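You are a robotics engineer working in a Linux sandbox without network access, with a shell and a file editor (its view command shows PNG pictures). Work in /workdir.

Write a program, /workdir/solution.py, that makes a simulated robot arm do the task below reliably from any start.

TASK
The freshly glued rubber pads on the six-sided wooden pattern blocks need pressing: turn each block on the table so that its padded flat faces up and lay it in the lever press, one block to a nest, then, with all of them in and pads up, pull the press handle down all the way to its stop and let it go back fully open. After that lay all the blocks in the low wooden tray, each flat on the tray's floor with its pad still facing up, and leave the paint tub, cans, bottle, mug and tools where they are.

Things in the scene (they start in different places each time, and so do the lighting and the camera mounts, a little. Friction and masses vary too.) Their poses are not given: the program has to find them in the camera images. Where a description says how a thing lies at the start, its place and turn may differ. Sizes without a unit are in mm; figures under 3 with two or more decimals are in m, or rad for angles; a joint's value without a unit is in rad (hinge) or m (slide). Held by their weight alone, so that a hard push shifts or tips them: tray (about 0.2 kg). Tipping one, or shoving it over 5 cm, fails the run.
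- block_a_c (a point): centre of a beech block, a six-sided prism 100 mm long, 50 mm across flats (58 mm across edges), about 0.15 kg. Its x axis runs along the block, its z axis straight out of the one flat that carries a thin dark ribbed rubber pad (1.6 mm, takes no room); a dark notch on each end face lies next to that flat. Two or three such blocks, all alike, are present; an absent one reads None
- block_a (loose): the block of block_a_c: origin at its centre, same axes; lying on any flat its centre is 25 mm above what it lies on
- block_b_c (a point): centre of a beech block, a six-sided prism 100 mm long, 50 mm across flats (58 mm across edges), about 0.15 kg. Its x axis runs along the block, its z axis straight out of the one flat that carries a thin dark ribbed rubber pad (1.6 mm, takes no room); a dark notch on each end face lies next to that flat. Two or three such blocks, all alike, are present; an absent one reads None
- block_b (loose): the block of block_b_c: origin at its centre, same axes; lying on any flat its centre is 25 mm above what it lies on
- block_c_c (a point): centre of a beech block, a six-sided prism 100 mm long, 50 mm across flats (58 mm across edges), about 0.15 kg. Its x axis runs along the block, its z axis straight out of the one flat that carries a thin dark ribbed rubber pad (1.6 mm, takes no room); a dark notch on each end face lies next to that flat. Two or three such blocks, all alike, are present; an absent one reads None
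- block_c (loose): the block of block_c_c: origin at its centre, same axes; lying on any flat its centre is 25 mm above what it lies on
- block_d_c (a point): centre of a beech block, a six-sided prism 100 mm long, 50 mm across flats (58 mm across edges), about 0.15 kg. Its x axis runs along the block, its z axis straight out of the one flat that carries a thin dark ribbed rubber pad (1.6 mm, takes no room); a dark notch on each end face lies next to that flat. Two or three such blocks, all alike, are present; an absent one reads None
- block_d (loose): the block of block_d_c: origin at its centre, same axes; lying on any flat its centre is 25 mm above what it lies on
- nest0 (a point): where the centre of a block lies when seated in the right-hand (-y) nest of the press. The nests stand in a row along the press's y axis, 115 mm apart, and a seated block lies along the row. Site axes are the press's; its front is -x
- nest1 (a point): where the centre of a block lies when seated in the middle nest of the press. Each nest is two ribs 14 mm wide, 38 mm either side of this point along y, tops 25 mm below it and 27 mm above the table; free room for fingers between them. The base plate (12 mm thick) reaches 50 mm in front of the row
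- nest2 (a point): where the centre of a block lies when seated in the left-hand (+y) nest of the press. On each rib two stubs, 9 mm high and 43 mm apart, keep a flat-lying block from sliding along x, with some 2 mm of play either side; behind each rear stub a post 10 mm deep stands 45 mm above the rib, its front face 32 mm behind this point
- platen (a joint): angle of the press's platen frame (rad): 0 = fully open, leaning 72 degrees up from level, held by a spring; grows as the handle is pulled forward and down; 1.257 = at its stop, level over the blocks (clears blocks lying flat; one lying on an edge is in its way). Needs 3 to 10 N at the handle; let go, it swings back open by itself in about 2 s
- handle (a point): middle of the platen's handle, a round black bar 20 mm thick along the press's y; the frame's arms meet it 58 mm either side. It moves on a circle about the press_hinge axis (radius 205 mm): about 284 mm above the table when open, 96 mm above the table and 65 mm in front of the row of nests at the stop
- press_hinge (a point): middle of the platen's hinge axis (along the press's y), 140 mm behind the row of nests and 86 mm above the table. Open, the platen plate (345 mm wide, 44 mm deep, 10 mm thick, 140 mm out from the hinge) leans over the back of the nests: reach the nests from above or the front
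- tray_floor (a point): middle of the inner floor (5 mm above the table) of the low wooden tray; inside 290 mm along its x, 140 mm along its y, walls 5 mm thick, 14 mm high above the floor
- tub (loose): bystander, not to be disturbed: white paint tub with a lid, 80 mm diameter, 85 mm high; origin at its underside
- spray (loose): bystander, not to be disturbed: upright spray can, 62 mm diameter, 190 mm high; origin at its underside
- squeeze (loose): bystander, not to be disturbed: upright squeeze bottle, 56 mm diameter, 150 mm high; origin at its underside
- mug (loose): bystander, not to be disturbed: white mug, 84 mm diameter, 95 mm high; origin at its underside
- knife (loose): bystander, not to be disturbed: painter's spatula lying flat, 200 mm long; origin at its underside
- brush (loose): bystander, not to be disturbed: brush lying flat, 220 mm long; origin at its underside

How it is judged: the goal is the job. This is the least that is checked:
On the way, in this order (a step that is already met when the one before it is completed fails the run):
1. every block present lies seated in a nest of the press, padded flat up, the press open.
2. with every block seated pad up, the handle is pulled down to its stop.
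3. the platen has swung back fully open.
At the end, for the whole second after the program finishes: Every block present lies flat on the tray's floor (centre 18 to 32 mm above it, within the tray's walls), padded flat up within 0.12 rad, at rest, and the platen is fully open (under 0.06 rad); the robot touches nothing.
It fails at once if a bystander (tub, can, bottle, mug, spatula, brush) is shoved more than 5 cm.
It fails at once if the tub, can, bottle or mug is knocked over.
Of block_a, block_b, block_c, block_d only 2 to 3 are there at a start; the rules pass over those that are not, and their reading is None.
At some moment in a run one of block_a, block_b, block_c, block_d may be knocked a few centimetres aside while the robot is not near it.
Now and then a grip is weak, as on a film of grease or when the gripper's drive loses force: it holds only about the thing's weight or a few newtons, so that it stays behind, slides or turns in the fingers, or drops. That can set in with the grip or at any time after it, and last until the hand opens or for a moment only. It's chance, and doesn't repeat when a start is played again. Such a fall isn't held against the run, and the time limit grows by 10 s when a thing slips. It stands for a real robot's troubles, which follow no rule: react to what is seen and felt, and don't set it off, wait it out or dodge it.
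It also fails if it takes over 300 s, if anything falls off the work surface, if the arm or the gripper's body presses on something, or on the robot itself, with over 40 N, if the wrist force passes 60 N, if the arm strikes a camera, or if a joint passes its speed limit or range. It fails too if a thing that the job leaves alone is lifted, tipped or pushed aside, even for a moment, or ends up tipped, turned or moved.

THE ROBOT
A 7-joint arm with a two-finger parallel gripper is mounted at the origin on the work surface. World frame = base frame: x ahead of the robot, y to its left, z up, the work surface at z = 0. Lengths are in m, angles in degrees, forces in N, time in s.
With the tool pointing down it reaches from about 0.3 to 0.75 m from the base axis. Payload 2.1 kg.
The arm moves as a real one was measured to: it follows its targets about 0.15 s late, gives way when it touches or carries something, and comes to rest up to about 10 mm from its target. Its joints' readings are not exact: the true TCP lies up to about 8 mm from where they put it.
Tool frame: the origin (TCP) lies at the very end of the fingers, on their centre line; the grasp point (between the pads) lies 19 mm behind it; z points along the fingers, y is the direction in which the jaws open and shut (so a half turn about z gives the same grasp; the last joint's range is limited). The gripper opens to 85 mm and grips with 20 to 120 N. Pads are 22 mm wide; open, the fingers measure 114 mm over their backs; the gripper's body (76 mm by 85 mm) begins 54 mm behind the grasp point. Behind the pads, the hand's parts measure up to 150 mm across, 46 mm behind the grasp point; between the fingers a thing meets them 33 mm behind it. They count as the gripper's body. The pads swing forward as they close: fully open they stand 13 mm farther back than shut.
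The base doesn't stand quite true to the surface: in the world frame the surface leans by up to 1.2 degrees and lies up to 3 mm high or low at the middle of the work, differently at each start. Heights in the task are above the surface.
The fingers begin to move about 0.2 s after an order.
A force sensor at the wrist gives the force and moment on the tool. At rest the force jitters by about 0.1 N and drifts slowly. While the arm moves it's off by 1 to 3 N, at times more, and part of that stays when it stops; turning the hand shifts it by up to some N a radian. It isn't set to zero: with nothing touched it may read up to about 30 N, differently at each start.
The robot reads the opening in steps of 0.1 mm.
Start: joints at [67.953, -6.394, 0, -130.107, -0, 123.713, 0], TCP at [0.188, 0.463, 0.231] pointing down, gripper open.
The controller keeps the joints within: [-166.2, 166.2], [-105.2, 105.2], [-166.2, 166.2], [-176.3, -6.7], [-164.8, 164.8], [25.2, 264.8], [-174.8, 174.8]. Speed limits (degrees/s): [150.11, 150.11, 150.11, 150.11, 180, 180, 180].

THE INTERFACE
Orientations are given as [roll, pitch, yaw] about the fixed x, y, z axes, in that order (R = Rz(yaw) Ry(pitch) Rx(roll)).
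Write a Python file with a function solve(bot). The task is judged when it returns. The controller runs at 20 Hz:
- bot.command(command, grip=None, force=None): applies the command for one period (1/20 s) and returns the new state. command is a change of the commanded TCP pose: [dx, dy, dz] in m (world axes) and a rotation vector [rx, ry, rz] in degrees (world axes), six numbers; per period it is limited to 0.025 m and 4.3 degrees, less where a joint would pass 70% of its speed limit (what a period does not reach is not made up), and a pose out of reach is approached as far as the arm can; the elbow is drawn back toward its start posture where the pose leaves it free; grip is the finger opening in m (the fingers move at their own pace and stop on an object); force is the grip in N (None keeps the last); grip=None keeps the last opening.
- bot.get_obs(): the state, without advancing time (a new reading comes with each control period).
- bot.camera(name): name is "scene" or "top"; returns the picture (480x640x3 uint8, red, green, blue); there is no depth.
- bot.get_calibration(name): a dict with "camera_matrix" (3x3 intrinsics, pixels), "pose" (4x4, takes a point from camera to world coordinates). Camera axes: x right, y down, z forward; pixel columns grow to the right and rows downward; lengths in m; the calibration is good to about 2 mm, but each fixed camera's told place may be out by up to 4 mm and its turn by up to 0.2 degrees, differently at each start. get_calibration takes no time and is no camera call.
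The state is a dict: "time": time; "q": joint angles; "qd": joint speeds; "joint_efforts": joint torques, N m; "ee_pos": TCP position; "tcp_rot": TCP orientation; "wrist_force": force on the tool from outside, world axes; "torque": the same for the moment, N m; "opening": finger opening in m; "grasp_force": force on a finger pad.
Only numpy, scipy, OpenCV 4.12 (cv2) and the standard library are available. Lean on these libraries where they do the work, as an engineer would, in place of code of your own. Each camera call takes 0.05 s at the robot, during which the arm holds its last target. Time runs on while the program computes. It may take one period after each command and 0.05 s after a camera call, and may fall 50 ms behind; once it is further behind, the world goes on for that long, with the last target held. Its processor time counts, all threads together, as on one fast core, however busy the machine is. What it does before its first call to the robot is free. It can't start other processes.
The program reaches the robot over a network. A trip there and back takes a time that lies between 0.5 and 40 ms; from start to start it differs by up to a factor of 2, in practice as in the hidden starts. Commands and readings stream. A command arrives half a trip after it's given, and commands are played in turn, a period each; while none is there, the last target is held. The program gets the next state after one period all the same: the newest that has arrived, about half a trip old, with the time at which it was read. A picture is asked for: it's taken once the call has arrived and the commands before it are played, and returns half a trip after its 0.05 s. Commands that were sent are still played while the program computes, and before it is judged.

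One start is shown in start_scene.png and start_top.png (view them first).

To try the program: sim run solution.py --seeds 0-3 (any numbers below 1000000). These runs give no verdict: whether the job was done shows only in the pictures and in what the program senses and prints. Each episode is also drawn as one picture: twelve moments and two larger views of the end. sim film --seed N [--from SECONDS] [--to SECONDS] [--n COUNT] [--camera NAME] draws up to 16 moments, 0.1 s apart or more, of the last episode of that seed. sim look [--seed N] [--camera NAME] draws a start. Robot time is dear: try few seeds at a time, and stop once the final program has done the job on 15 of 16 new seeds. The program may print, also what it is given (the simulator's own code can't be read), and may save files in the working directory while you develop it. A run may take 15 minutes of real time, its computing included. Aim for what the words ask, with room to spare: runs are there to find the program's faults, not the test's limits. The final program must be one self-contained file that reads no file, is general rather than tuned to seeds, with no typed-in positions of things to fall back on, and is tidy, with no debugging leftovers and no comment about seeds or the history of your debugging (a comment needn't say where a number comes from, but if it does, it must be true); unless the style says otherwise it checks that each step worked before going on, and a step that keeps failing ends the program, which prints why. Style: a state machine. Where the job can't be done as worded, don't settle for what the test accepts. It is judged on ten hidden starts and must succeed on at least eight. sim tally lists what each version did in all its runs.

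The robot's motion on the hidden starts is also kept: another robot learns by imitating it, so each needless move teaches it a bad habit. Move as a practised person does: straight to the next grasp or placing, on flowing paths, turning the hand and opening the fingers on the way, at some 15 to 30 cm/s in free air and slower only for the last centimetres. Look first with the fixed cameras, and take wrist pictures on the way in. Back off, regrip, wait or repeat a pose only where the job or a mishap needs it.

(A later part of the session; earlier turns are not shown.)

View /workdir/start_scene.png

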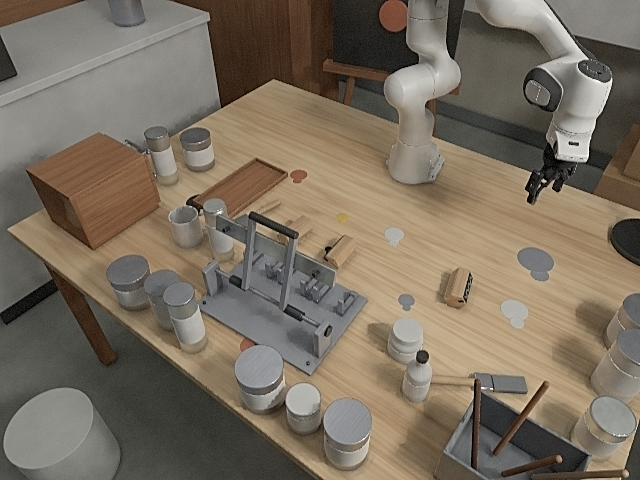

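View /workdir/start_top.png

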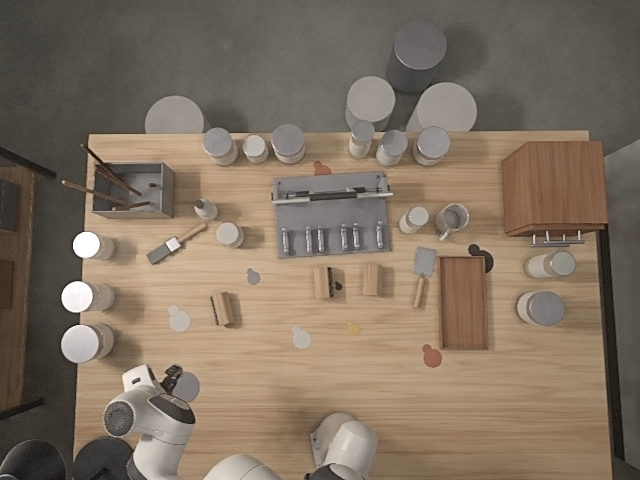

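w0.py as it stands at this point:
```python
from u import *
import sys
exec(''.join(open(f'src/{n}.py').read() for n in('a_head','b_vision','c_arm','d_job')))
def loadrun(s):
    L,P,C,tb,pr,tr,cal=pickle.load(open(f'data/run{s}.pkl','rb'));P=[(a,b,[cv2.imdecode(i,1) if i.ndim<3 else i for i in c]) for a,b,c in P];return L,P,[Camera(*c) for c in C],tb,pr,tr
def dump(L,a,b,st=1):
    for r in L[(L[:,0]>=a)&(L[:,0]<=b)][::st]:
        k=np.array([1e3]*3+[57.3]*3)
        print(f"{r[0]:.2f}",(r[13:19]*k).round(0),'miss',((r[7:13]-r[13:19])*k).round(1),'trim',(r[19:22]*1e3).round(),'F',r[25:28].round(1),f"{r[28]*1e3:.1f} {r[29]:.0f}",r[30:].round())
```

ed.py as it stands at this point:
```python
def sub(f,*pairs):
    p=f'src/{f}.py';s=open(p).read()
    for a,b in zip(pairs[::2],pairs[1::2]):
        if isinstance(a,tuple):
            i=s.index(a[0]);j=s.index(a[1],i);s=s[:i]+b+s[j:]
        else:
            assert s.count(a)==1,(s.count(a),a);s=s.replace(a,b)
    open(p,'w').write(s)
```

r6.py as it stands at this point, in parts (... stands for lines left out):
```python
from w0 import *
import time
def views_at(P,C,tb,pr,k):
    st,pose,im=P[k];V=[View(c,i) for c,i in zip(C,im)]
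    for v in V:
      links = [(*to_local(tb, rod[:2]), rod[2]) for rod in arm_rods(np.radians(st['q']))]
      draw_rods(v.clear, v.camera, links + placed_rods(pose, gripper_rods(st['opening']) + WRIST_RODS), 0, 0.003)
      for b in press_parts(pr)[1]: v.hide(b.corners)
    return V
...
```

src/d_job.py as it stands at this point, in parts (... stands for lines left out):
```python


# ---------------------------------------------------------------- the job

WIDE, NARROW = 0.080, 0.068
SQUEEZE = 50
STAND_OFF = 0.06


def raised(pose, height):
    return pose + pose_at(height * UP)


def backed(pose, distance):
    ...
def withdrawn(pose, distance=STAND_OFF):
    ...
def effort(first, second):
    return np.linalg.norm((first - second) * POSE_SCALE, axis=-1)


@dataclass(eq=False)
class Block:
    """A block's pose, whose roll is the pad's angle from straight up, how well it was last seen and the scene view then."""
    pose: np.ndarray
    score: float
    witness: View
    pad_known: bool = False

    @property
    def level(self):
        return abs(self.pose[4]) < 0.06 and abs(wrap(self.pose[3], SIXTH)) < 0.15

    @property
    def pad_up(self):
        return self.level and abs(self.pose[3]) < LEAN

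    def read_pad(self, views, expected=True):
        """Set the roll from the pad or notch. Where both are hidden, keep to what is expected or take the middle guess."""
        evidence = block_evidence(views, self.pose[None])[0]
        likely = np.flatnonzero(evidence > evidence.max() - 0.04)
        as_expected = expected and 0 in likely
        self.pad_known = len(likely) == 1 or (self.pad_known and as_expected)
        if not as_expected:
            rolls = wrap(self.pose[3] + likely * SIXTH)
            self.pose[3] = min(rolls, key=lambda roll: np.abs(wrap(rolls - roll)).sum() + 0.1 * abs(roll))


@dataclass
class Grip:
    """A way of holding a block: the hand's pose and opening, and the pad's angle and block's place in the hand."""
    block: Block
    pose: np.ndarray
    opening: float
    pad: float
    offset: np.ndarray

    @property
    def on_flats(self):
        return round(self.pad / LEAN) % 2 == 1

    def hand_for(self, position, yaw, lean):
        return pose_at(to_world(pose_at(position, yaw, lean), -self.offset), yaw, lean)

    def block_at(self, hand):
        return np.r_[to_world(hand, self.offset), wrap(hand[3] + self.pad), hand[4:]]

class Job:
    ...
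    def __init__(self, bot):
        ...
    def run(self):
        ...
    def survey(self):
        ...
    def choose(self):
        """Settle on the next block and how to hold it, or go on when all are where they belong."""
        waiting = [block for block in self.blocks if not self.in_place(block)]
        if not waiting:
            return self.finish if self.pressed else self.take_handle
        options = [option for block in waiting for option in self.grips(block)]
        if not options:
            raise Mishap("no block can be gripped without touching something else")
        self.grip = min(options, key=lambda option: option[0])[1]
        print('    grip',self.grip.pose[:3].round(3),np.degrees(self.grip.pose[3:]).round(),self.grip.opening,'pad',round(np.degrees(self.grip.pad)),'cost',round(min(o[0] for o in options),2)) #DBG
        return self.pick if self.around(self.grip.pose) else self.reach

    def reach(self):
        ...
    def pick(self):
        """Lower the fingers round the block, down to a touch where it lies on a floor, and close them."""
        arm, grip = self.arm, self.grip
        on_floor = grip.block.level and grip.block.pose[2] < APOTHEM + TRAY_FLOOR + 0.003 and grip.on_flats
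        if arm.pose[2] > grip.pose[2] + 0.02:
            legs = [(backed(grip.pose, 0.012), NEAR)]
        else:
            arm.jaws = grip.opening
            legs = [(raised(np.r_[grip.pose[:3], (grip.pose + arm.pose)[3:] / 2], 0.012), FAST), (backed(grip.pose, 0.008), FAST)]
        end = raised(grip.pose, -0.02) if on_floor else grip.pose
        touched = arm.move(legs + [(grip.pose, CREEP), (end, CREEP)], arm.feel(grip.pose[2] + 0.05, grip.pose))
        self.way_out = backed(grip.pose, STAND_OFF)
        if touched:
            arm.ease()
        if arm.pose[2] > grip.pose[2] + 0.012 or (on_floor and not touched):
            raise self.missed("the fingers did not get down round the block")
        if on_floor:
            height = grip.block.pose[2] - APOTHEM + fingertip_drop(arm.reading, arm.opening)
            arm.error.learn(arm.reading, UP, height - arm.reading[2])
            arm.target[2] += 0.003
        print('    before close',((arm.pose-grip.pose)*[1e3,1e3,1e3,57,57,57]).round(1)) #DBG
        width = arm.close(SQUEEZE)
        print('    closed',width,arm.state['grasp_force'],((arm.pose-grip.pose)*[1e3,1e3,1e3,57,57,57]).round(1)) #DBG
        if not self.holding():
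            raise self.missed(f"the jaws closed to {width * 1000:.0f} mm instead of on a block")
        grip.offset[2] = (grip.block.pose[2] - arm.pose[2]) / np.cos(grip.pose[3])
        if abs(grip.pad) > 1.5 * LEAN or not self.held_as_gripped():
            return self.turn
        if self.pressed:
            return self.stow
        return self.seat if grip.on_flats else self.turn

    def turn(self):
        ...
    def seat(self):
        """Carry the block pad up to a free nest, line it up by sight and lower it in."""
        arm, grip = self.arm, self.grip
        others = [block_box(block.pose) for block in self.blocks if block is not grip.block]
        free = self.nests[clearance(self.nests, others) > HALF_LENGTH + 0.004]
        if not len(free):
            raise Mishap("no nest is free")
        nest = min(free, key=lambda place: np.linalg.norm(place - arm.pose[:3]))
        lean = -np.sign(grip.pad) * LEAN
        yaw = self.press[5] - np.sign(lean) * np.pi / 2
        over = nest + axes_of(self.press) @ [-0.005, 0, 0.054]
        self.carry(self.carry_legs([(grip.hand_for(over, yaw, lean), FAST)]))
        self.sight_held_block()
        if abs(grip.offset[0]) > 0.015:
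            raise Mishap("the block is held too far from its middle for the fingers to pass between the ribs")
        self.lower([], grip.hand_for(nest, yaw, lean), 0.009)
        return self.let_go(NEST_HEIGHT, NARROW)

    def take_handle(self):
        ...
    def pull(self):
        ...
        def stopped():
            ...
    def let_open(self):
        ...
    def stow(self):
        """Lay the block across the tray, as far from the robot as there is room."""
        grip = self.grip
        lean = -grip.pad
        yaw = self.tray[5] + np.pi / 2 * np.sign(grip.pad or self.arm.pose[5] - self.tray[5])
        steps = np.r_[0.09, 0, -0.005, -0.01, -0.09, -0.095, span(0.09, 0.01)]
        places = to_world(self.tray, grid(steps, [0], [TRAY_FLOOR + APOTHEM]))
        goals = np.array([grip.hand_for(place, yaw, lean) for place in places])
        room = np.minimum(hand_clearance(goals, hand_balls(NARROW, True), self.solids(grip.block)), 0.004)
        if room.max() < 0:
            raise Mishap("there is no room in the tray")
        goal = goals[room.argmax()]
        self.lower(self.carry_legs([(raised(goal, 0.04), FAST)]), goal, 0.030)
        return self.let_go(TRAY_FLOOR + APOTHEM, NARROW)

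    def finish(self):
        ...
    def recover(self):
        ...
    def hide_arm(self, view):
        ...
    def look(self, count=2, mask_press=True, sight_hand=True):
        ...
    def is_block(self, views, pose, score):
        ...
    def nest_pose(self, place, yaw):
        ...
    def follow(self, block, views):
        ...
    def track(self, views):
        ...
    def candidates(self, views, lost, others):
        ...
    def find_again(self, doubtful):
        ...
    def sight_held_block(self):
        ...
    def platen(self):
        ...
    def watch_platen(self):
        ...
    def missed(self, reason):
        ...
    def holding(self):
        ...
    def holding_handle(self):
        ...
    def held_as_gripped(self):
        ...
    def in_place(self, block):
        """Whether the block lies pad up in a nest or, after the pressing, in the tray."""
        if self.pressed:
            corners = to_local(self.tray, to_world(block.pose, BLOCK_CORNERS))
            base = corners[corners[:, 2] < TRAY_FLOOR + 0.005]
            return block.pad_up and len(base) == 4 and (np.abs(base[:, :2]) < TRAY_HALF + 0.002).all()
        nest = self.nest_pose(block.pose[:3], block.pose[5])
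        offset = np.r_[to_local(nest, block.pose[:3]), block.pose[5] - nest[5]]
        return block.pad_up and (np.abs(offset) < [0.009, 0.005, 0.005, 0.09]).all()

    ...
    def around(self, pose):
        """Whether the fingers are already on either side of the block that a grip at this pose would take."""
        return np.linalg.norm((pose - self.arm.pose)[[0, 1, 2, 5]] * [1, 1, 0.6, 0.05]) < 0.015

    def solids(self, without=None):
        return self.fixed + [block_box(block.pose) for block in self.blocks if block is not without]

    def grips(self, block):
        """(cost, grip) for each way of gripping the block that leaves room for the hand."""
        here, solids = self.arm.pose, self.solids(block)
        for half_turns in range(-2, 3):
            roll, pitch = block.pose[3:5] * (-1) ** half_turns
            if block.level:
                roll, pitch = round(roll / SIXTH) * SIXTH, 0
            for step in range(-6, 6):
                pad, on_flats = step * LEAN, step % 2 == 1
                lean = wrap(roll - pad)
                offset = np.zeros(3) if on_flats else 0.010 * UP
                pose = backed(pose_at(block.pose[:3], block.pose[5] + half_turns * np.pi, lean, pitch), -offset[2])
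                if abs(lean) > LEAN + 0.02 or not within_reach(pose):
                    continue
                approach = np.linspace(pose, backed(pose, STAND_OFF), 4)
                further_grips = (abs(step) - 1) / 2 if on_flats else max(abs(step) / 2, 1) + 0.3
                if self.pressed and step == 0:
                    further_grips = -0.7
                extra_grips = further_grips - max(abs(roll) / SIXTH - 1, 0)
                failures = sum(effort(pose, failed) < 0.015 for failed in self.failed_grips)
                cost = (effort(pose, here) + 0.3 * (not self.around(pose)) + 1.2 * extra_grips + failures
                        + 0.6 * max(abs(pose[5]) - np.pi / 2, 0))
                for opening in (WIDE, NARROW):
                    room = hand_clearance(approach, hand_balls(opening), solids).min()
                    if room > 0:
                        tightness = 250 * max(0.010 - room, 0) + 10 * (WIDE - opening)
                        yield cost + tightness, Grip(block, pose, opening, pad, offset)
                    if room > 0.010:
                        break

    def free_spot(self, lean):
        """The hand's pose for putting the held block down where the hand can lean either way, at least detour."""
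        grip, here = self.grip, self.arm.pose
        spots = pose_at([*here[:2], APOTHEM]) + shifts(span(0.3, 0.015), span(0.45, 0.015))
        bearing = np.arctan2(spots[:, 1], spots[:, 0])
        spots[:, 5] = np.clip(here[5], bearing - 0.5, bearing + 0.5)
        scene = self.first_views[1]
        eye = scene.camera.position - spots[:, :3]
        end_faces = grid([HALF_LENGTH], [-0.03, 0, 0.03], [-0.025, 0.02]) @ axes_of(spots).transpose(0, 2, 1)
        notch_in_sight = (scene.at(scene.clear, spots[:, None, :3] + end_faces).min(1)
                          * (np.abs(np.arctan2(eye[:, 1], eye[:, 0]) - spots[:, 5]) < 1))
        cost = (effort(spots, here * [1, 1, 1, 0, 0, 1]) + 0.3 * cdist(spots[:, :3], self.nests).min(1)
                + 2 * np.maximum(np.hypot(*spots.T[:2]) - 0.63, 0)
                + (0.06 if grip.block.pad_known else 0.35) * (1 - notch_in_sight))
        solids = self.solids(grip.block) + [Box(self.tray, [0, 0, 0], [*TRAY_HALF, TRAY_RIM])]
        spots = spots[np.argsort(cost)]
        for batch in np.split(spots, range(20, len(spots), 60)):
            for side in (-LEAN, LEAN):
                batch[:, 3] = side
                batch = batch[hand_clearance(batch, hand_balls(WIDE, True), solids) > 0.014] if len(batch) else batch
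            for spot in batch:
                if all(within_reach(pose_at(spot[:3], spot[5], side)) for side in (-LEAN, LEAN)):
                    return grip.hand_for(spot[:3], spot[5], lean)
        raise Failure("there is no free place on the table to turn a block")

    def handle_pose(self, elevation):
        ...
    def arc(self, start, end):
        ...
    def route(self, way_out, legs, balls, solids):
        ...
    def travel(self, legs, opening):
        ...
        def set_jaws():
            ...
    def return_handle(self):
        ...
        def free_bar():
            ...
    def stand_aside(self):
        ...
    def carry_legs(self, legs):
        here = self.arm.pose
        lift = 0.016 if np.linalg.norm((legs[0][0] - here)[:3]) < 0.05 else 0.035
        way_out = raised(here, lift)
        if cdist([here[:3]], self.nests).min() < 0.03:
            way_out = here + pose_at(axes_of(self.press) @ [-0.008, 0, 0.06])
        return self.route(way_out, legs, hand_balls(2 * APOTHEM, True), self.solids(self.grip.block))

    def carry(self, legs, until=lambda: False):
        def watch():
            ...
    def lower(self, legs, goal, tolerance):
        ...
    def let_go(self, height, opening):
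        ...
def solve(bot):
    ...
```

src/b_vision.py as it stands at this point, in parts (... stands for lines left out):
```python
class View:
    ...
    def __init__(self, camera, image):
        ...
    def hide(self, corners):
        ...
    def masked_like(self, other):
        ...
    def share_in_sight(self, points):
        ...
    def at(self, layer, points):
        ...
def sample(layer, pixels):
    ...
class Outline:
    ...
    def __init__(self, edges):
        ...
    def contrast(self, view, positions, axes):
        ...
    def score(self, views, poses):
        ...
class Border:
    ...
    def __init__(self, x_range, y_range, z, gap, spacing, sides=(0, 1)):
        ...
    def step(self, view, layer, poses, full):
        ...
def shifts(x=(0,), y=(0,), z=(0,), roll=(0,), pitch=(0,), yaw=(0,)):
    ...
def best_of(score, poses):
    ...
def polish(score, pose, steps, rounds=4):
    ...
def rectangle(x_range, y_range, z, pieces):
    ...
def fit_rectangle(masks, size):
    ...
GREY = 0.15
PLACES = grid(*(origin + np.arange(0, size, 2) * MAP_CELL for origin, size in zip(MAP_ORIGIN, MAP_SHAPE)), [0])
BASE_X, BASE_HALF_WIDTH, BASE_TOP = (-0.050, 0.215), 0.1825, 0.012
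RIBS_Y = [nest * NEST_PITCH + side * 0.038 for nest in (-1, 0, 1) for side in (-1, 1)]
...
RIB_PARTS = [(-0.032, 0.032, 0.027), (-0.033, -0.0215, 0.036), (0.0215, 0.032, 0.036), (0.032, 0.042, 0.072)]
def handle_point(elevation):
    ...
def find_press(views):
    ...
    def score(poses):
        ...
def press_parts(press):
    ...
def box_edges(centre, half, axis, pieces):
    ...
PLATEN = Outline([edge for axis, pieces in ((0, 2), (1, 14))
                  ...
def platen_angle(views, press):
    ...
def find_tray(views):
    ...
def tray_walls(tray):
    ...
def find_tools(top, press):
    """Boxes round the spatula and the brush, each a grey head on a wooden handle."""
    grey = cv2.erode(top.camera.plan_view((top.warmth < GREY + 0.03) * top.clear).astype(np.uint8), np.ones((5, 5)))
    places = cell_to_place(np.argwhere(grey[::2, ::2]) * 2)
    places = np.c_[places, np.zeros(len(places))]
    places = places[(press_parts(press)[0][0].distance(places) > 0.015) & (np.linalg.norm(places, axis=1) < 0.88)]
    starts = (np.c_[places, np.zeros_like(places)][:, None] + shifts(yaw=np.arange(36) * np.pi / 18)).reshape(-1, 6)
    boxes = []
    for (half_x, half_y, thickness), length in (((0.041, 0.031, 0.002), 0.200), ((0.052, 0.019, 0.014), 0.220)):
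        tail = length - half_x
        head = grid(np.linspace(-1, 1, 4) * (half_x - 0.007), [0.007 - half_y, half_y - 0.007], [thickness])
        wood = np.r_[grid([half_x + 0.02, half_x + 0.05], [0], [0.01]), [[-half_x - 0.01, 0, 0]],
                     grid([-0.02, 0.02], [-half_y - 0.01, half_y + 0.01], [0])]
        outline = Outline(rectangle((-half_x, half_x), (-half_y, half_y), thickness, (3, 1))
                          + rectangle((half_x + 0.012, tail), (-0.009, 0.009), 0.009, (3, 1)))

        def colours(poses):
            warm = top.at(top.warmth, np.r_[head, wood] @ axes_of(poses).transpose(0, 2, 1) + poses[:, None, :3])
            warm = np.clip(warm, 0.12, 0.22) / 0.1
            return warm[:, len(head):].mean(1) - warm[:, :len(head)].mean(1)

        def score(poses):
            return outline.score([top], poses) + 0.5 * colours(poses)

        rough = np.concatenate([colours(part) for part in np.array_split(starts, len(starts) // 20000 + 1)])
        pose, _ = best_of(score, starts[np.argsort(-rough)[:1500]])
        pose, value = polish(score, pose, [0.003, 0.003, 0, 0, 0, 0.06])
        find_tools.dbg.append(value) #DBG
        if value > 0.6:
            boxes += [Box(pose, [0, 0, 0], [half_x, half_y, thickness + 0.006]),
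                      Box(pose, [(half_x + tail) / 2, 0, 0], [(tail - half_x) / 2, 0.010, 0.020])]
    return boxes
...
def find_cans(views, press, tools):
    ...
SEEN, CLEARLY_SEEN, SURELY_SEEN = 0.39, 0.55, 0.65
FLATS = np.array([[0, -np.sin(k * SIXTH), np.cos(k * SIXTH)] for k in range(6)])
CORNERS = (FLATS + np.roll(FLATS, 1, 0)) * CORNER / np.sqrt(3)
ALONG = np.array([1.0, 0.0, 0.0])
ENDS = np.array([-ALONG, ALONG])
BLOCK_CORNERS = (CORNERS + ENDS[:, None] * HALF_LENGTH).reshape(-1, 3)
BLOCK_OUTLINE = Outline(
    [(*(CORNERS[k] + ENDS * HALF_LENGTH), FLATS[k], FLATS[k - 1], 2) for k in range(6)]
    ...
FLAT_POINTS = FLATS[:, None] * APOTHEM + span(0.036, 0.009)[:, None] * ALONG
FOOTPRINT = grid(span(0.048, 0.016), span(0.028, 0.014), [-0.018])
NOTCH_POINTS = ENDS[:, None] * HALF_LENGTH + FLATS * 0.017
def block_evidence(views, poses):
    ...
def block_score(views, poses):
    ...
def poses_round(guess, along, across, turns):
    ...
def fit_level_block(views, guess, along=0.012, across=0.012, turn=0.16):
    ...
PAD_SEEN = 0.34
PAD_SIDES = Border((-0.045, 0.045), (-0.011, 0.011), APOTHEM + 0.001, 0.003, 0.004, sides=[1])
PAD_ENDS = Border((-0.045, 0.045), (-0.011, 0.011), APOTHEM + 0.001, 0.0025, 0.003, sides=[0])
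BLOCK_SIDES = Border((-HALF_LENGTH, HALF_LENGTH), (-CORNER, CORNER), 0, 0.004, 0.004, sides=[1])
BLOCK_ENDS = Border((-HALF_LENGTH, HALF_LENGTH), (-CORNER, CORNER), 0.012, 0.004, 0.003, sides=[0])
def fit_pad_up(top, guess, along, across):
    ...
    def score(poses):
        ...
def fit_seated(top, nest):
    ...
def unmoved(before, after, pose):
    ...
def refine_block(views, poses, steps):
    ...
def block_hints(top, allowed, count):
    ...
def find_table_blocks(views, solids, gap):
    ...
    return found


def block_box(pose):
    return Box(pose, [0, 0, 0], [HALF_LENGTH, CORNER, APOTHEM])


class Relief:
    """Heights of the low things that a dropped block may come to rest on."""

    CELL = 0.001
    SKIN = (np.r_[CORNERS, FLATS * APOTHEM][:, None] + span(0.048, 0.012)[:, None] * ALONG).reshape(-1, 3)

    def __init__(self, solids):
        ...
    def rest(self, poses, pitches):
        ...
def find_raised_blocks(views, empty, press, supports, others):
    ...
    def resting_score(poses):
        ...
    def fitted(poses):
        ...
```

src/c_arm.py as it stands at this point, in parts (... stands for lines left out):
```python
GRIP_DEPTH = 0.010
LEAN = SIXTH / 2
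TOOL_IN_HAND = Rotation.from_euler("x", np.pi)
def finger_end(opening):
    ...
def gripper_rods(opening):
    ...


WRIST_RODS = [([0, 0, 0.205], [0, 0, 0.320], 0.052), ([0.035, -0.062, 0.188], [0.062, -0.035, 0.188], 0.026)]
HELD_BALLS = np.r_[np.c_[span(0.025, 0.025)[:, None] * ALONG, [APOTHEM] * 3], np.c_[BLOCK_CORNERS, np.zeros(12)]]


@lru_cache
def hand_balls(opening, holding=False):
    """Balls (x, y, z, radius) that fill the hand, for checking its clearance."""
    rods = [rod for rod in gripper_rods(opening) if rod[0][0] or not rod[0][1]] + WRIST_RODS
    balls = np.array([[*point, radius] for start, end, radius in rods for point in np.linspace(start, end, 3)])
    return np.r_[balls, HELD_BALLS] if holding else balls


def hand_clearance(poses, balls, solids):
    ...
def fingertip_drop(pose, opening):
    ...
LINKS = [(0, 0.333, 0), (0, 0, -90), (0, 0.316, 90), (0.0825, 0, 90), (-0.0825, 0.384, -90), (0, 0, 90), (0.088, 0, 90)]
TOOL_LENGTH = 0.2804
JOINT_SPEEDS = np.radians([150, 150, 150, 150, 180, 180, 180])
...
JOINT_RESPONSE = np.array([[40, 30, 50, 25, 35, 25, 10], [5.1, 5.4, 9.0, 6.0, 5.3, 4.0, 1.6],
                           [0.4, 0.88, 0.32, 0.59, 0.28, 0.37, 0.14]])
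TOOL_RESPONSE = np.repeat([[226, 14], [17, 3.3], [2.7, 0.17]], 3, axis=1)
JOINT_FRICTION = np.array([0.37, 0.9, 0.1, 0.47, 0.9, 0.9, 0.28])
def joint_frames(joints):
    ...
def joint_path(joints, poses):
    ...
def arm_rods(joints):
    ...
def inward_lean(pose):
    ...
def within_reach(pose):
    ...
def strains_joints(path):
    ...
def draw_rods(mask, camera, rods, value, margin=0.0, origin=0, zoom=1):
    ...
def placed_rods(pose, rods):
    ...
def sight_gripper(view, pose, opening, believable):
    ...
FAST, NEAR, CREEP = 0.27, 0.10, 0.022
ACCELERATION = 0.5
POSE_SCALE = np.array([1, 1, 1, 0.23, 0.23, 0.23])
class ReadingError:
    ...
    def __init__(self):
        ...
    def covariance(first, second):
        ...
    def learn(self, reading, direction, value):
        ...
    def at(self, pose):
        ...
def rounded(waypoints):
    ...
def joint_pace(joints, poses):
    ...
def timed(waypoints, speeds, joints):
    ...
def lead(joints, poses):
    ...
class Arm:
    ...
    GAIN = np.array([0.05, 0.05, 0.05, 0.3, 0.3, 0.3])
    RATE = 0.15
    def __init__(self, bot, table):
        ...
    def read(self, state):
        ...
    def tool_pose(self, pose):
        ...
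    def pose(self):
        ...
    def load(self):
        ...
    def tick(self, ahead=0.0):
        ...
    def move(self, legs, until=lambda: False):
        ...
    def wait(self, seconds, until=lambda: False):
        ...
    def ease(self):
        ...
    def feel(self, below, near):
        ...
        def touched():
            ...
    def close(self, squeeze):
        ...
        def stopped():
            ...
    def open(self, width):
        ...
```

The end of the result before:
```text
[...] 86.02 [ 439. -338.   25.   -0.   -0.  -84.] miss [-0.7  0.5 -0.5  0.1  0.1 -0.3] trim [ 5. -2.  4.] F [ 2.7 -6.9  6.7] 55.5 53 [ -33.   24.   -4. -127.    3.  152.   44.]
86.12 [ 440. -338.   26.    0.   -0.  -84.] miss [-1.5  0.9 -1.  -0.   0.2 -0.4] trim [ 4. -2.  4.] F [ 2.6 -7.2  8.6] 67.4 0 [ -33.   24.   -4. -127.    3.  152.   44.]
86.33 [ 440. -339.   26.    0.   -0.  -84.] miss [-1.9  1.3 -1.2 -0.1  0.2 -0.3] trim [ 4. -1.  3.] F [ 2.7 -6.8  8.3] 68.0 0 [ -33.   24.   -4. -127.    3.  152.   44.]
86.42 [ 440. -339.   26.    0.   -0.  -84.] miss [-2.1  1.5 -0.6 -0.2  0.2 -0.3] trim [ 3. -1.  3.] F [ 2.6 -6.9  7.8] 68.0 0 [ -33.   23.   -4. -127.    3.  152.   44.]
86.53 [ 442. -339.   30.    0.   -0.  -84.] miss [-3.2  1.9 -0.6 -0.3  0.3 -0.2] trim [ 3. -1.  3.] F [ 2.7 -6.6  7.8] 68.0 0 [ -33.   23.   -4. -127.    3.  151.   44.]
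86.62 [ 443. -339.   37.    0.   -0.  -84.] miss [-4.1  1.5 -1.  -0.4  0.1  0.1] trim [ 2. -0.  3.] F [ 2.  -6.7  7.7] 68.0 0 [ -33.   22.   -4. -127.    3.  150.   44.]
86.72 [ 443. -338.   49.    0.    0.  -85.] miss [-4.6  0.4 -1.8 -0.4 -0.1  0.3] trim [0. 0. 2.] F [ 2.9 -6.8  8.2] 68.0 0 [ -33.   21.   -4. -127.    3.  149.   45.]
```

```bash
cd /workdir; cat > r9.py <<'E'
from w0 import *
rows=[]
for s in sys.argv[1:]:
  L,P,C,tb,pr,tr=loadrun(s);row=[]
  for k in (0,-6,-5,-4,-3,-1):
    v=View(C[0],P[k][2][0]);pts=to_world(tr,grid(-span(.17,.001),-span(.1,.0008),[.019])).reshape(341,251,3)
    c=v.at(v.image,pts).copy();c[::6,[31,219]]=(0,255,0);c[[20,320],::6]=(0,255,0);cv2.putText(c,f"{s} {P[k][0]['time']:.0f}",(2,14),0,.5,(0,0,255),1);row.append(c)
  rows.append(np.hstack(row))
cv2.imwrite('a.png',np.vstack(rows)[...,::-1])
E
python3 r9.py 31 36 9 33
```

View /workdir/a.png

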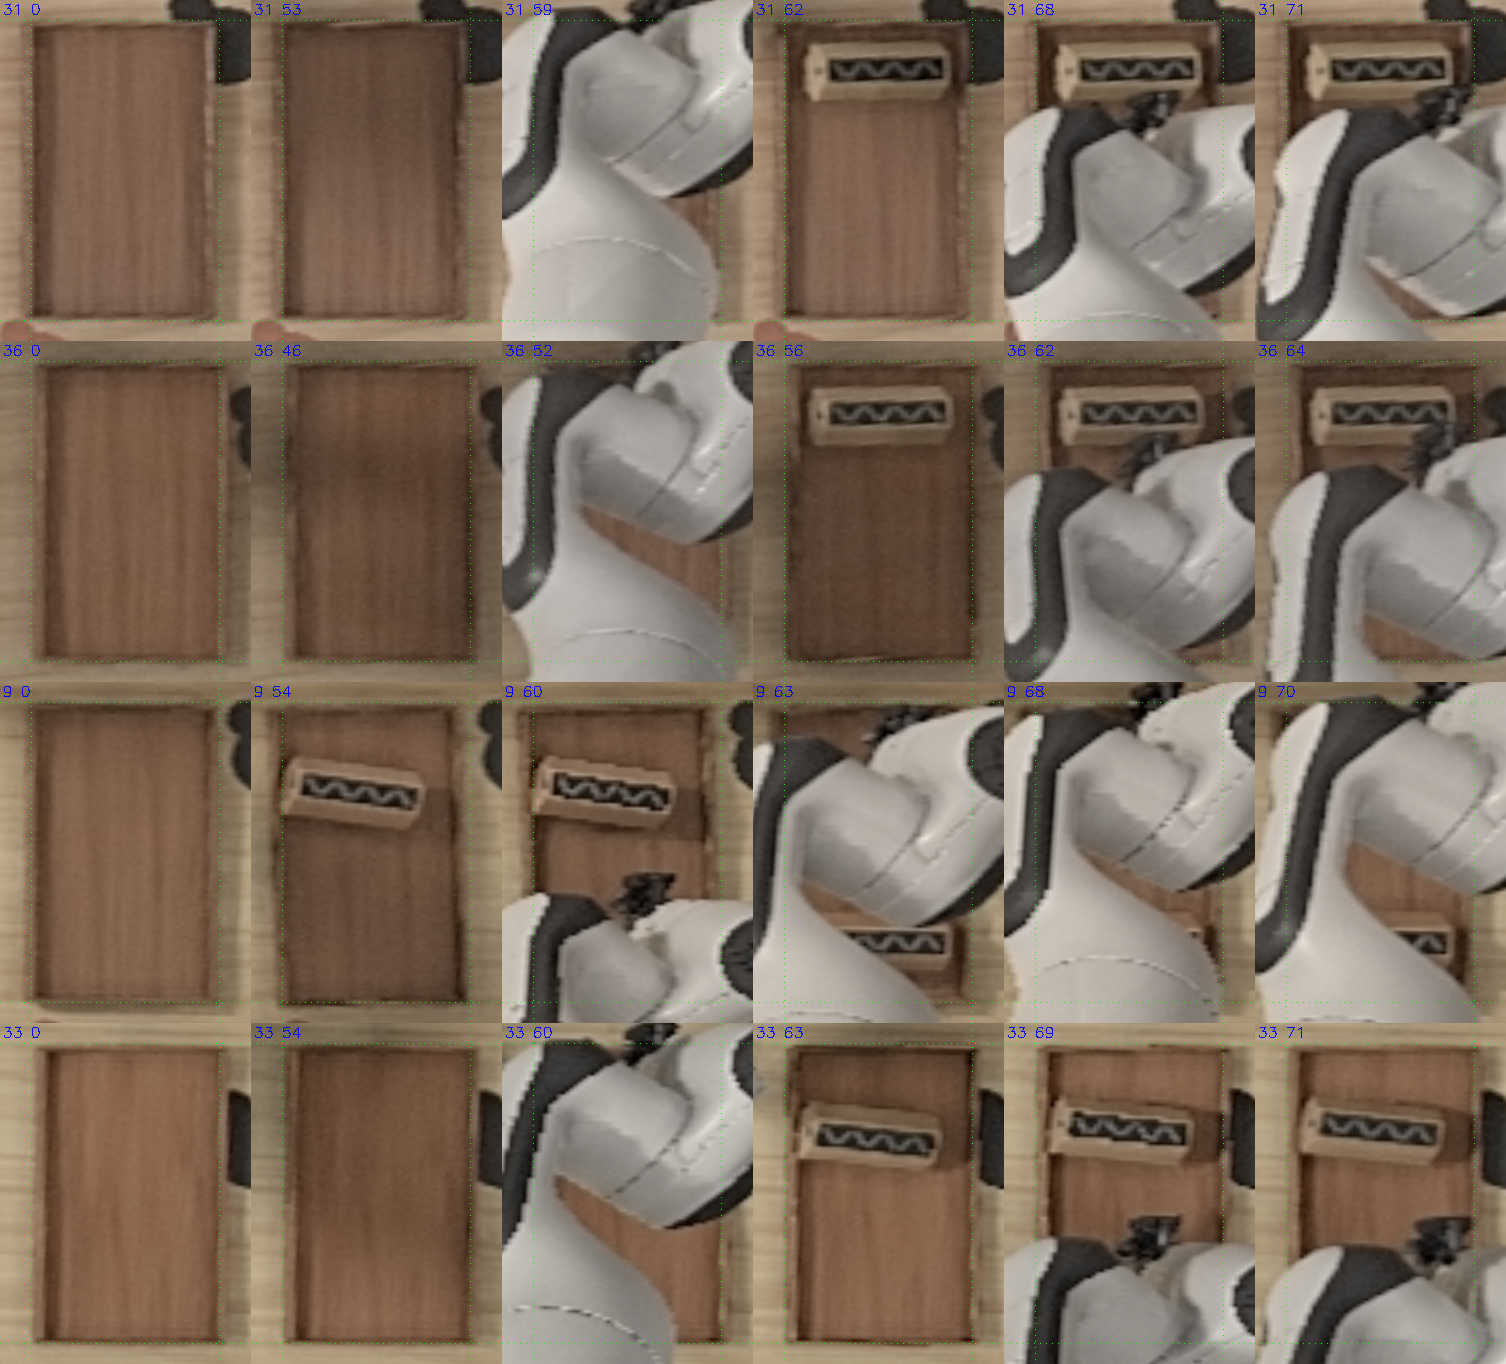

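```bash
cd /workdir; sed -i 's/TRAY_HALF + 0.002).all/TRAY_HALF + 0.007).all/' src/d_job.py; for s in {2..36}; do echo -n "$s $(grep -m1 -o '\[.*\] press' data/log$s.txt | sed 's/ press//') "; done; cat > r10.py <<'E'
from w0 import *
exec(open('r6.py').read().split('ims=[]')[0].split('import time')[1].replace("for b in press_parts(pr)[1]: v.hide(b.corners)","pass"))
ims=[]
for s in sys.argv[1:]:
  L,P,C,tb,pr,tr=loadrun(s);V=views_at(P,C,tb,pr,0);find_tools.dbg=[];T=find_tools(V[0],pr);K=find_cans(V,pr,T);o=V[0].image.copy()
  for b in T+K: cv2.polylines(o,[C[0].hull(b.corners)],True,(0,255,0) if b in T else (255,0,0))
  o=o[150:360,130:490].copy();cv2.putText(o,f"{s} {np.round(find_tools.dbg,2)} {len(K)}",(2,14),0,.5,(0,0,255),2);ims.append(o)
ims+=[ims[0]*0]*(-len(ims)%5)
cv2.imwrite('a.png',np.vstack([np.hstack(ims[i:i+5]) for i in range(0,len(ims),5)])[...,::-1])
E
python3 r10.py {2..36}
```

View /workdir/a.png

```text
2 [0.79, 0.79, 0.59, 0.08] 3 [0.84, 0.71, -0.12] 4 [0.87, 0.86, 0.77] 5 [0.84, 0.69, 0.14, 0.11] 6 [0.7, 0.61, 0.59, 0.29] 7 [0.83, 0.65, 0.27, 0.24, 0.16] 8 [0.84, 0.67, 0.1] 9 [0.9, 0.74, 0.16] 10 [0.8, 0.78, 0.67, 0.17] 11 [0.84, 0.77] 12 [0.89, 0.73, 0.07] 13 [0.82, 0.7] 14 [0.74, 0.67, 0.63] 15 [0.75, 0.65, 0.56, -0.11] 16 [0.87, 0.74, 0.72, 0.17, 0.12] 17 [0.83, 0.8, 0.72, 0.27, 0.11] 18 [0.79, 0.68, 0.56, 0.25, 0.01] 19 [0.84, 0.79, -0.13] 20 [0.72, 0.69] 21 [0.91, 0.7] 22 [0.76, 0.62, 0.57, 0.08] 23 [0.88, 0.77] 24 [0.78, 0.74, 0.06] 25 [0.88, 0.7, 0.13, 0.12] 26 [0.84, 0.68] 27 [0.84, 0.79, 0.73, -0.12] 28 [0.75, 0.62] 29 [0.78, 0.74, 0.69, 0.21] 30 [0.82, 0.7, 0.61, 0.31, 0.08] 31 [0.87, 0.68, 0.28, 0.06] 32 [0.83, 0.66] 33 [0.87, 0.78, 0.22] 34 [0.73, 0.71, 0.65] 35 [0.63, 0.63, 0.16, 0.12] 36 [0.84, 0.65, 0.27, -0.07]
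```

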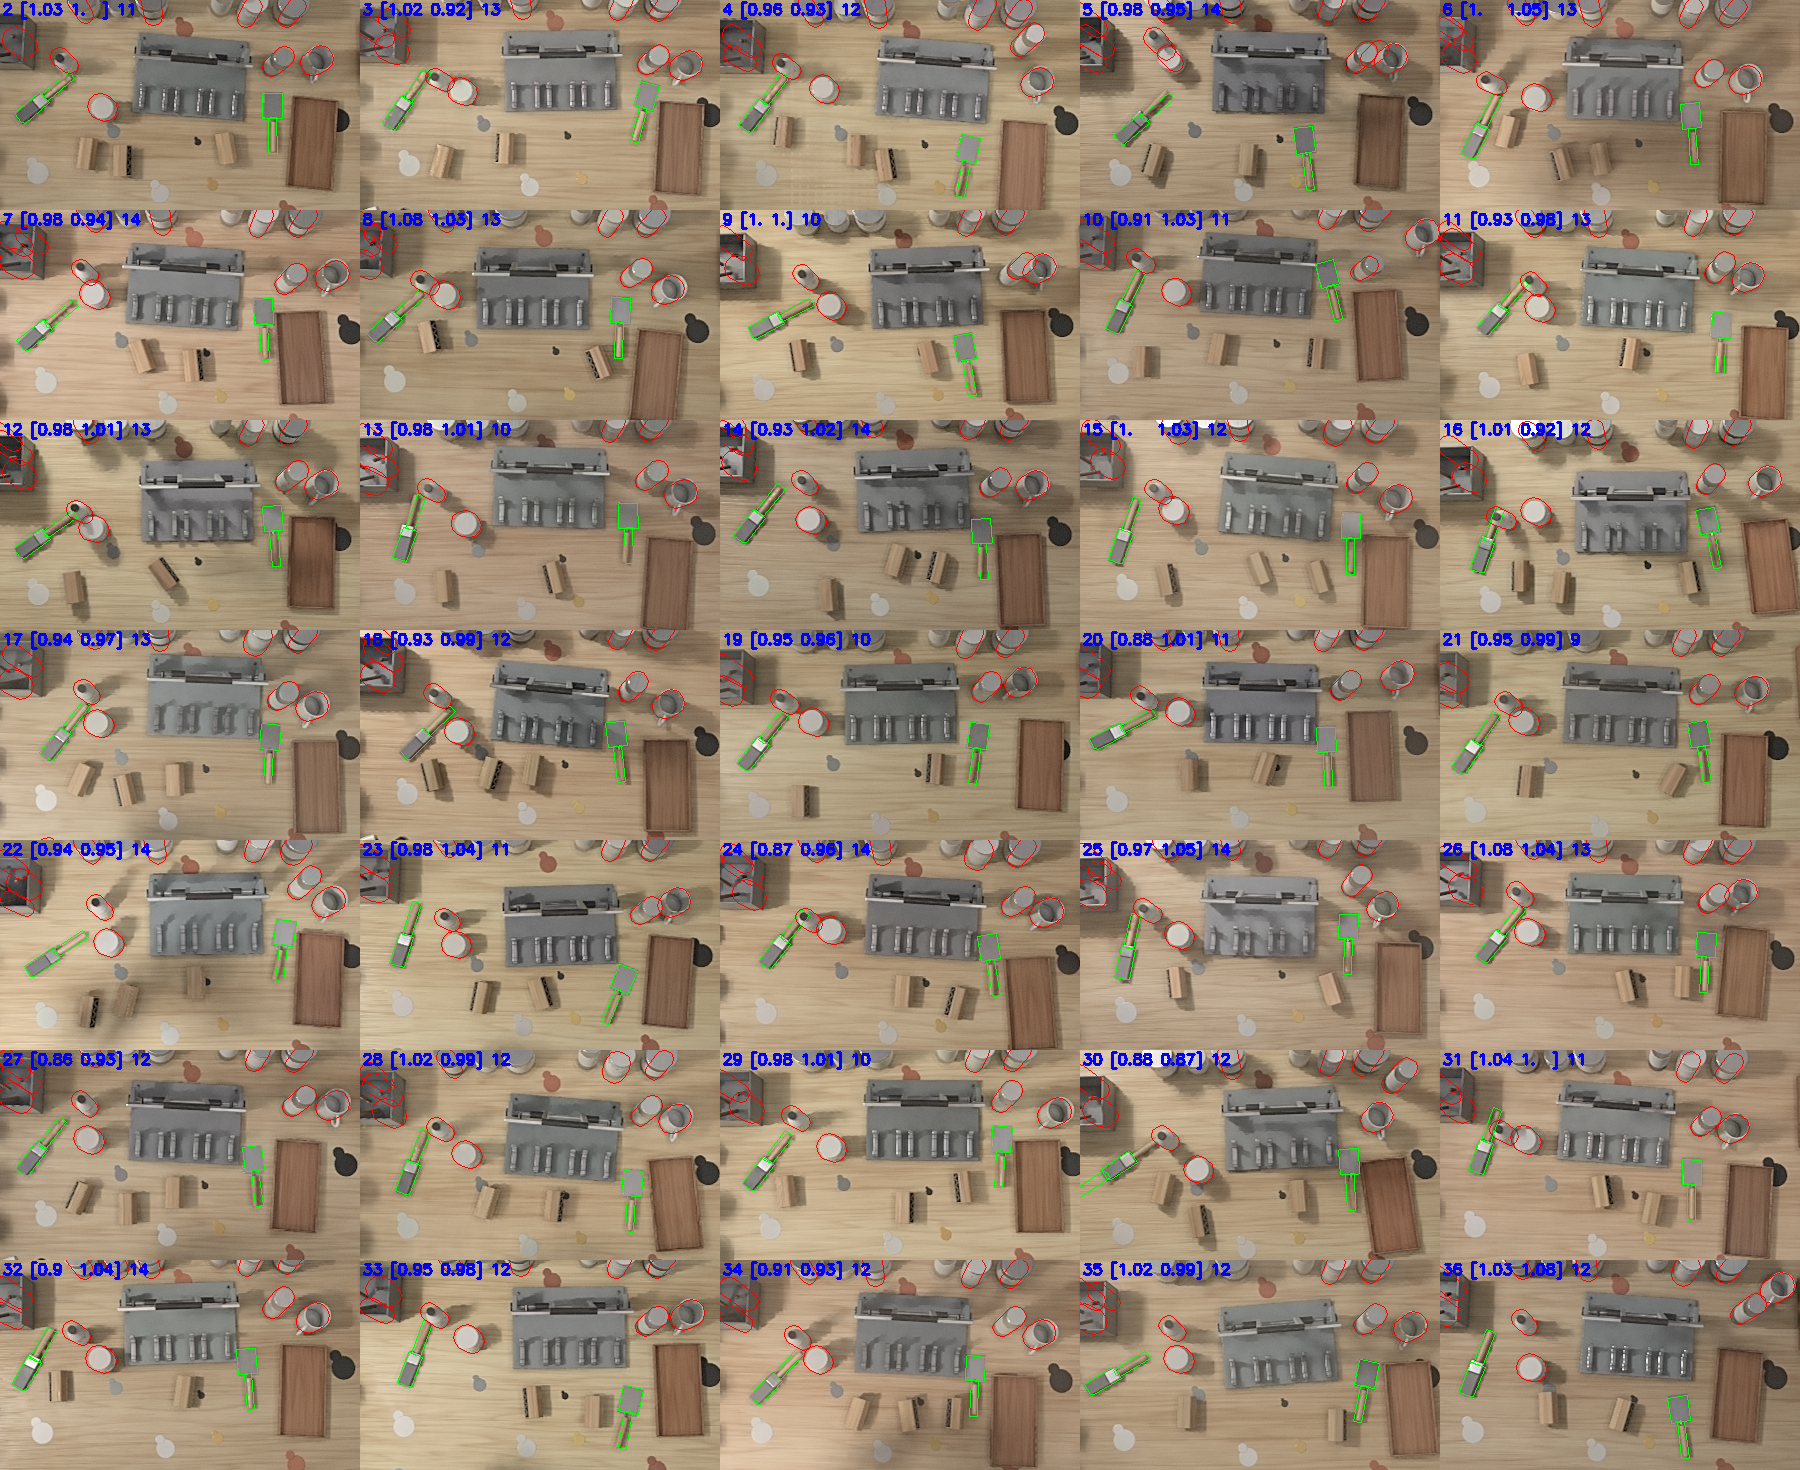

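```bash
cd /workdir; python3 - <<'E'
from ed import sub
sub('b_vision','''        pose, _ = best_of(score, starts[np.argsort(-rough)[:1500]])
        pose, value = polish(score, pose, [0.003, 0.003, 0, 0, 0, 0.06])
''','''        likely = starts[np.argsort(-rough)[:1500]]
        fits = [polish(score, start, [0.003, 0.003, 0, 0, 0, 0.06]) for start in likely[np.argsort(-score(likely))[:8]]]
        pose, value = max(fits, key=lambda fit: fit[1])
''','''class Relief:''','''def block_slabs(pose):
    """Three boxes that together make up a block's exact shape."""
    return [Box(turned, [0, 0, 0], [HALF_LENGTH, CORNER / 2, APOTHEM]) for turned in pose + shifts(roll=span(SIXTH, SIXTH))]


class Relief:''')
sub('c_arm','def hand_balls(opening, holding=False):','def hand_balls(opening):','''    balls = np.array([[*point, radius] for start, end, radius in rods for point in np.linspace(start, end, 3)])
    return np.r_[balls, HELD_BALLS] if holding else balls''','''    return np.array([[*point, radius] for start, end, radius in rods for point in np.linspace(start, end, 3)])''')
sub('d_job','''    def hand_for(''','''    @property
    def fits_between_ribs(self):
        return abs(self.offset[0]) < 0.015

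    def balls(self, opening):
        return np.r_[hand_balls(opening), HELD_BALLS + np.r_[self.offset, 0]]

    def hand_for(''',
'if abs(grip.offset[0]) > 0.015:','if not grip.fits_between_ribs:',
'return self.seat if grip.on_flats else','return self.seat if grip.on_flats and grip.fits_between_ribs else',
'hand_balls(NARROW, True)','grip.balls(NARROW)','hand_balls(2 * APOTHEM, True)','self.grip.balls(2 * APOTHEM)',
'''        spots = spots[np.argsort(cost)]
''','''        balls = np.r_[hand_balls(WIDE), grip.balls(WIDE) - np.r_[grip.offset, 0]]
        spots = spots[np.argsort(cost)]
''','hand_balls(WIDE, True)','balls',
'''        grip.offset[2] = (grip.block.pose[2] - arm.pose[2]) / np.cos(grip.pose[3])''','''        grip.offset[2] += (grip.pose[2] - arm.pose[2]) / np.cos(grip.pose[3])''',
'''        return self.fixed + [block_box(block.pose) for block in self.blocks if block is not without]''','''        return self.fixed + [slab for block in self.blocks if block is not without for slab in block_slabs(block.pose)]''',
'''        options = [option for block in waiting for option in self.grips(block)]
''','''        options = []
        for block in waiting:
            grips = list(self.grips(block, 0))
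            if not any(grip.room > 0.006 for grip in grips):
                grips += [grip for shift in (-0.034, -0.023, -0.011, 0.011, 0.023, 0.034) for grip in self.grips(block, shift)]
            options += grips
''','min(options, key=lambda option: option[0])[1]','min(options, key=self.grip_cost)',"round(min(o[0] for o in options),2)","round(self.grip_cost(self.grip),2),self.grip.offset,round(self.grip.room,4)",
'''    """A way of holding a block: the hand's pose and opening, and the pad's angle and block's place in the hand."""''',
'''    """A way of holding a block: the hand's pose, opening and room, and the pad's angle and block's place in the hand."""''',
'''    opening: float
''','''    opening: float
    room: float
''',
('    def grips(','    def free_spot('),'''    def grips(self, block, shift):
        """The ways of gripping the block, this far from its middle, that leave room for the hand."""
        solids = self.solids(block)
        for half_turns, step in product(range(-2, 3), range(-6, 6)):
            roll, pitch = block.pose[3:5] * (-1) ** half_turns
            if block.level:
                roll, pitch = round(roll / SIXTH) * SIXTH, 0
            lean = wrap(roll - step * LEAN)
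            if abs(lean) > LEAN + 0.02:
                continue
            offset = np.array([shift, 0, 0 if step % 2 else 0.010])
            pose = pose_at(block.pose[:3], block.pose[5] + half_turns * np.pi, lean, pitch)
            pose[:3] = to_world(pose, -offset)
            approach = np.linspace(pose, backed(pose, STAND_OFF), 4)
            for opening in (WIDE, NARROW) if within_reach(pose) else ():
                room = hand_clearance(approach, hand_balls(opening), solids).min()
                if room > 0:
                    yield Grip(block, pose, opening, room, step * LEAN, offset)
                if room > AMPLE_ROOM:
                    break

    def grip_cost(self, grip):
        """The way to the grip, in metres, with penalties for added regrips, tight room, wrist twist and past failures."""
        steps = abs(round(grip.pad / LEAN))
        further_grips = (steps - 1) / 2 if grip.on_flats else max(steps / 2, 1) + 0.3
        if self.pressed and steps == 0:
            further_grips = -0.7
        added_grips = further_grips - max(abs(round(grip.block.pose[3] / SIXTH)) - 1, 0) + 30 * abs(grip.offset[0])
        tightness = 250 * max(AMPLE_ROOM - grip.room, 0) + 10 * (WIDE - grip.opening)
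        failures = sum(effort(grip.pose, failed) < 0.015 for failed in self.failed_grips)
        return (effort(grip.pose, self.arm.pose) + 0.3 * (not self.around(grip.pose)) + 1.2 * added_grips + tightness
                + 0.6 * max(abs(grip.pose[5]) - np.pi / 2, 0) + failures)

''','STAND_OFF = 0.06','STAND_OFF, AMPLE_ROOM = 0.06, 0.010')
E
cat > r11.py <<'E'
from w0 import *
import time,types
np.set_printoptions(suppress=True,linewidth=200)
exec(open('r6.py').read().split('ims=[]')[0].split('import time')[1].replace("for b in press_parts(pr)[1]: v.hide(b.corners)","pass"))
L,P,C,tb,pr,tr=loadrun('30');V=views_at(P,C,tb,pr,0);T=find_tools(V[0],pr);print(T[3].centre-T[2].centre)
j=Job(None);lo,hi=press_parts(pr);j.fixed=lo+hi+T+find_cans(V,pr,T)+tray_walls(tr);j.arm=types.SimpleNamespace(pose=pose_at([.5,0,.2],-1.5))
R=Relief(lo+tray_walls(tr)+[Box(tr, [0, 0, 0], [*TRAY_HALF, TRAY_FLOOR])])
def t(name,p,others=(),pressed=False):
    p=R.rest(p[None],span(.56,.035))[0];j.pressed=pressed;j.blocks=[Block(p,1,0)]+[Block(o,1,0) for o in others];j.in_place=lambda b:b is not j.blocks[0]
    print(name,'z%.0f pitch %.0f'%(p[2]*1e3,np.degrees(p[4])),end='');t0=time.time()
    try: j.choose()
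    except Mishap as m: print(' NONE')
for y in list(range(10,200,12))+[-140,-155,-175]: t(f'row {y}',pose_at(to_world(pr,[0,y/1e3,0]),pr[5]-np.pi/2))
for y in (0,40,77): t(f'front {y}',pose_at(to_world(pr,[-.072,y/1e3,0]),pr[5]-np.pi/2,2.1))
for x,y in ((0,0),(0,115),(-.02,58),(.06,115),(-.04,20)): t(f'cross {x} {y}',pose_at(to_world(pr,[x,y/1e3,0]),pr[5],1.05))
for y in (0,115): t(f'behind {y}',pose_at(to_world(pr,[.075,y/1e3,0]),pr[5]-np.pi/2,1.05))
for d in(.059,.065,.075): t(f'pair {d}',pose_at([.42,.1,0],0,1.047),[pose_at([.42,.1+d,.025])])
for x in(.12,.125): t(f'tray end {x}',pose_at(to_world(tr,[x,0,0]),tr[5]-np.pi/2,1.047),pressed=True)
t('tray along',pose_at(to_world(tr,[0,.045,0]),tr[5],1.047),pressed=True)
E
python3 r11.py
```

```text
[ 0.06061337 -0.09179335  0.        ]
row 10 z52 pitch 0    grip [0.607 0.009 0.052] [ 30.   0. -90.] 0.08 pad -30 cost 0.52 [0 0 0] 0.0109
row 22 z48 pitch 14    grip [0.607 0.01  0.046] [ 30.  14. -90.] 0.08 pad -30 cost 1.68 [-0.011  0.     0.   ] 0.007
row 34 z51 pitch 18    grip [0.607 0.011 0.044] [ 30.  18. -90.] 0.08 pad -30 cost 2.44 [-0.023  0.     0.   ] 0.0057
row 46 z52 pitch 0    grip [0.607 0.011 0.052] [ 30.   0. -90.] 0.08 pad -30 cost 1.97 [-0.034  0.     0.   ] 0.0091
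row 58 z52 pitch 0    grip [0.607 0.057 0.052] [ 30.   0. -90.] 0.08 pad -30 cost 2.12 [0 0 0] 0.0036
row 70 z52 pitch 0    grip [0.607 0.103 0.052] [ 30.   0. -90.] 0.08 pad -30 cost 1.77 [0.034 0.    0.   ] 0.01
row 82 z51 pitch -18    grip [0.607 0.103 0.044] [ 30. -18. -90.] 0.08 pad -30 cost 2.29 [0.023 0.    0.   ] 0.0064
row 94 z48 pitch -14    grip [0.607 0.104 0.046] [ 30. -14. -90.] 0.08 pad -30 cost 1.51 [0.011 0.    0.   ] 0.0078
row 106 z52 pitch 0    grip [0.607 0.105 0.052] [ 30.   0. -90.] 0.08 pad -30 cost 0.54 [0 0 0] 0.0118
row 118 z52 pitch 0    grip [0.607 0.117 0.052] [ 30.   0. -90.] 0.08 pad -30 cost 0.55 [0 0 0] 0.0175
row 130 z47 pitch 10    grip [0.607 0.118 0.046] [ 30.  10. -90.] 0.08 pad -30 cost 0.95 [-0.011  0.     0.   ] 0.0105
row 142 z50 pitch 10    grip [0.607 0.118 0.046] [ 30.  10. -90.] 0.08 pad -30 cost 1.38 [-0.023  0.     0.   ] 0.0105
row 154 z51 pitch -14    grip [0.607 0.12  0.06 ] [ 30. -14. -90.] 0.08 pad -30 cost 1.78 [-0.034  0.     0.   ] 0.0119
row 166 z48 pitch -32    grip [0.607 0.136 0.066] [ 30. -32. -90.] 0.08 pad -30 cost 2.21 [-0.034  0.     0.   ] 0.0084
row 178 z44 pitch -26    grip [0.607 0.156 0.054] [ 30. -26. -90.] 0.08 pad -30 cost 3.13 [-0.023  0.     0.   ] 0.0031
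row 190 z40 pitch -18    grip [0.607 0.178 0.043] [ 30. -18. -90.] 0.08 pad -30 cost 2.39 [-0.011  0.     0.   ] 0.0044
row -140 z48 pitch -14    grip [ 0.607 -0.119  0.043] [ 30. -14. -90.] 0.08 pad -30 cost 2.02 [0.023 0.    0.   ] 0.0075
row -155 z51 pitch 16    grip [ 0.607 -0.123  0.06 ] [ 30.  16. -90.] 0.08 pad -30 cost 1.78 [0.034 0.    0.   ] 0.0108
row -175 z44 pitch 26    grip [ 0.608 -0.176  0.044] [ 30.  26. -90.] 0.08 pad -30 cost 2.31 [0 0 0] 0.0032
front 0 z25 pitch 0    grip [ 0.535 -0.001  0.015] [  0.   0. -90.] 0.08 pad 120 cost 3.63 [0.   0.   0.01] 0.0037
front 40 z25 pitch 0    grip [0.535 0.016 0.015] [  0.   0. -90.] 0.08 pad 120 cost 4.75 [-0.023  0.     0.01 ] 0.0025
front 77 z25 pitch 0    grip [0.535 0.099 0.025] [ 30.   0. -90.] 0.08 pad 90 cost 1.37 [0.023 0.    0.   ] 0.0137
cross 0 0 z37 pitch 0 NONE
cross 0 115 z37 pitch 0 NONE
cross -0.02 58 z61 pitch 0    grip [0.587 0.057 0.061] [30.  0.  0.] 0.08 pad 30 cost 0.7 [0 0 0] 0.011
cross 0.06 115 z37 pitch 0 NONE
cross -0.04 20 z52 pitch -16    grip [0.567 0.019 0.052] [ 30. -16.   0.] 0.068 pad 30 cost 1.16 [0 0 0] 0.0086
behind 0 z37 pitch 0    grip [ 0.682 -0.001  0.037] [ 30.   0. -90.] 0.08 pad 30 cost 2.34 [0 0 0] 0.0029
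behind 115 z37 pitch 0    grip [0.682 0.114 0.037] [ 30.   0. -90.] 0.08 pad 30 cost 2.36 [0 0 0] 0.0029
pair 0.059 z25 pitch 0    grip [0.42  0.1   0.025] [30.  0.  0.] 0.08 pad 30 cost 2.23 [0 0 0] 0.004
pair 0.065 z25 pitch 0    grip [0.42  0.1   0.025] [30.  0.  0.] 0.08 pad 30 cost 0.93 [0 0 0] 0.0092
pair 0.075 z25 pitch 0    grip [0.42  0.1   0.025] [30.  0.  0.] 0.08 pad 30 cost 0.72 [0 0 0] 0.0178
tray end 0.12 z30 pitch 0    grip [ 0.552 -0.326  0.03 ] [ 30.   0. -84.] 0.08 pad 30 cost 0.69 [0 0 0] 0.0333
tray end 0.125 z32 pitch 0    grip [ 0.557 -0.325  0.032] [ 30.   0. -84.] 0.08 pad 30 cost 0.69 [0 0 0] 0.0358
tray along z30 pitch 0    grip [ 0.428 -0.293  0.03 ] [30.  0.  6.] 0.08 pad 30 cost 0.82 [0 0 0] 0.0333
```

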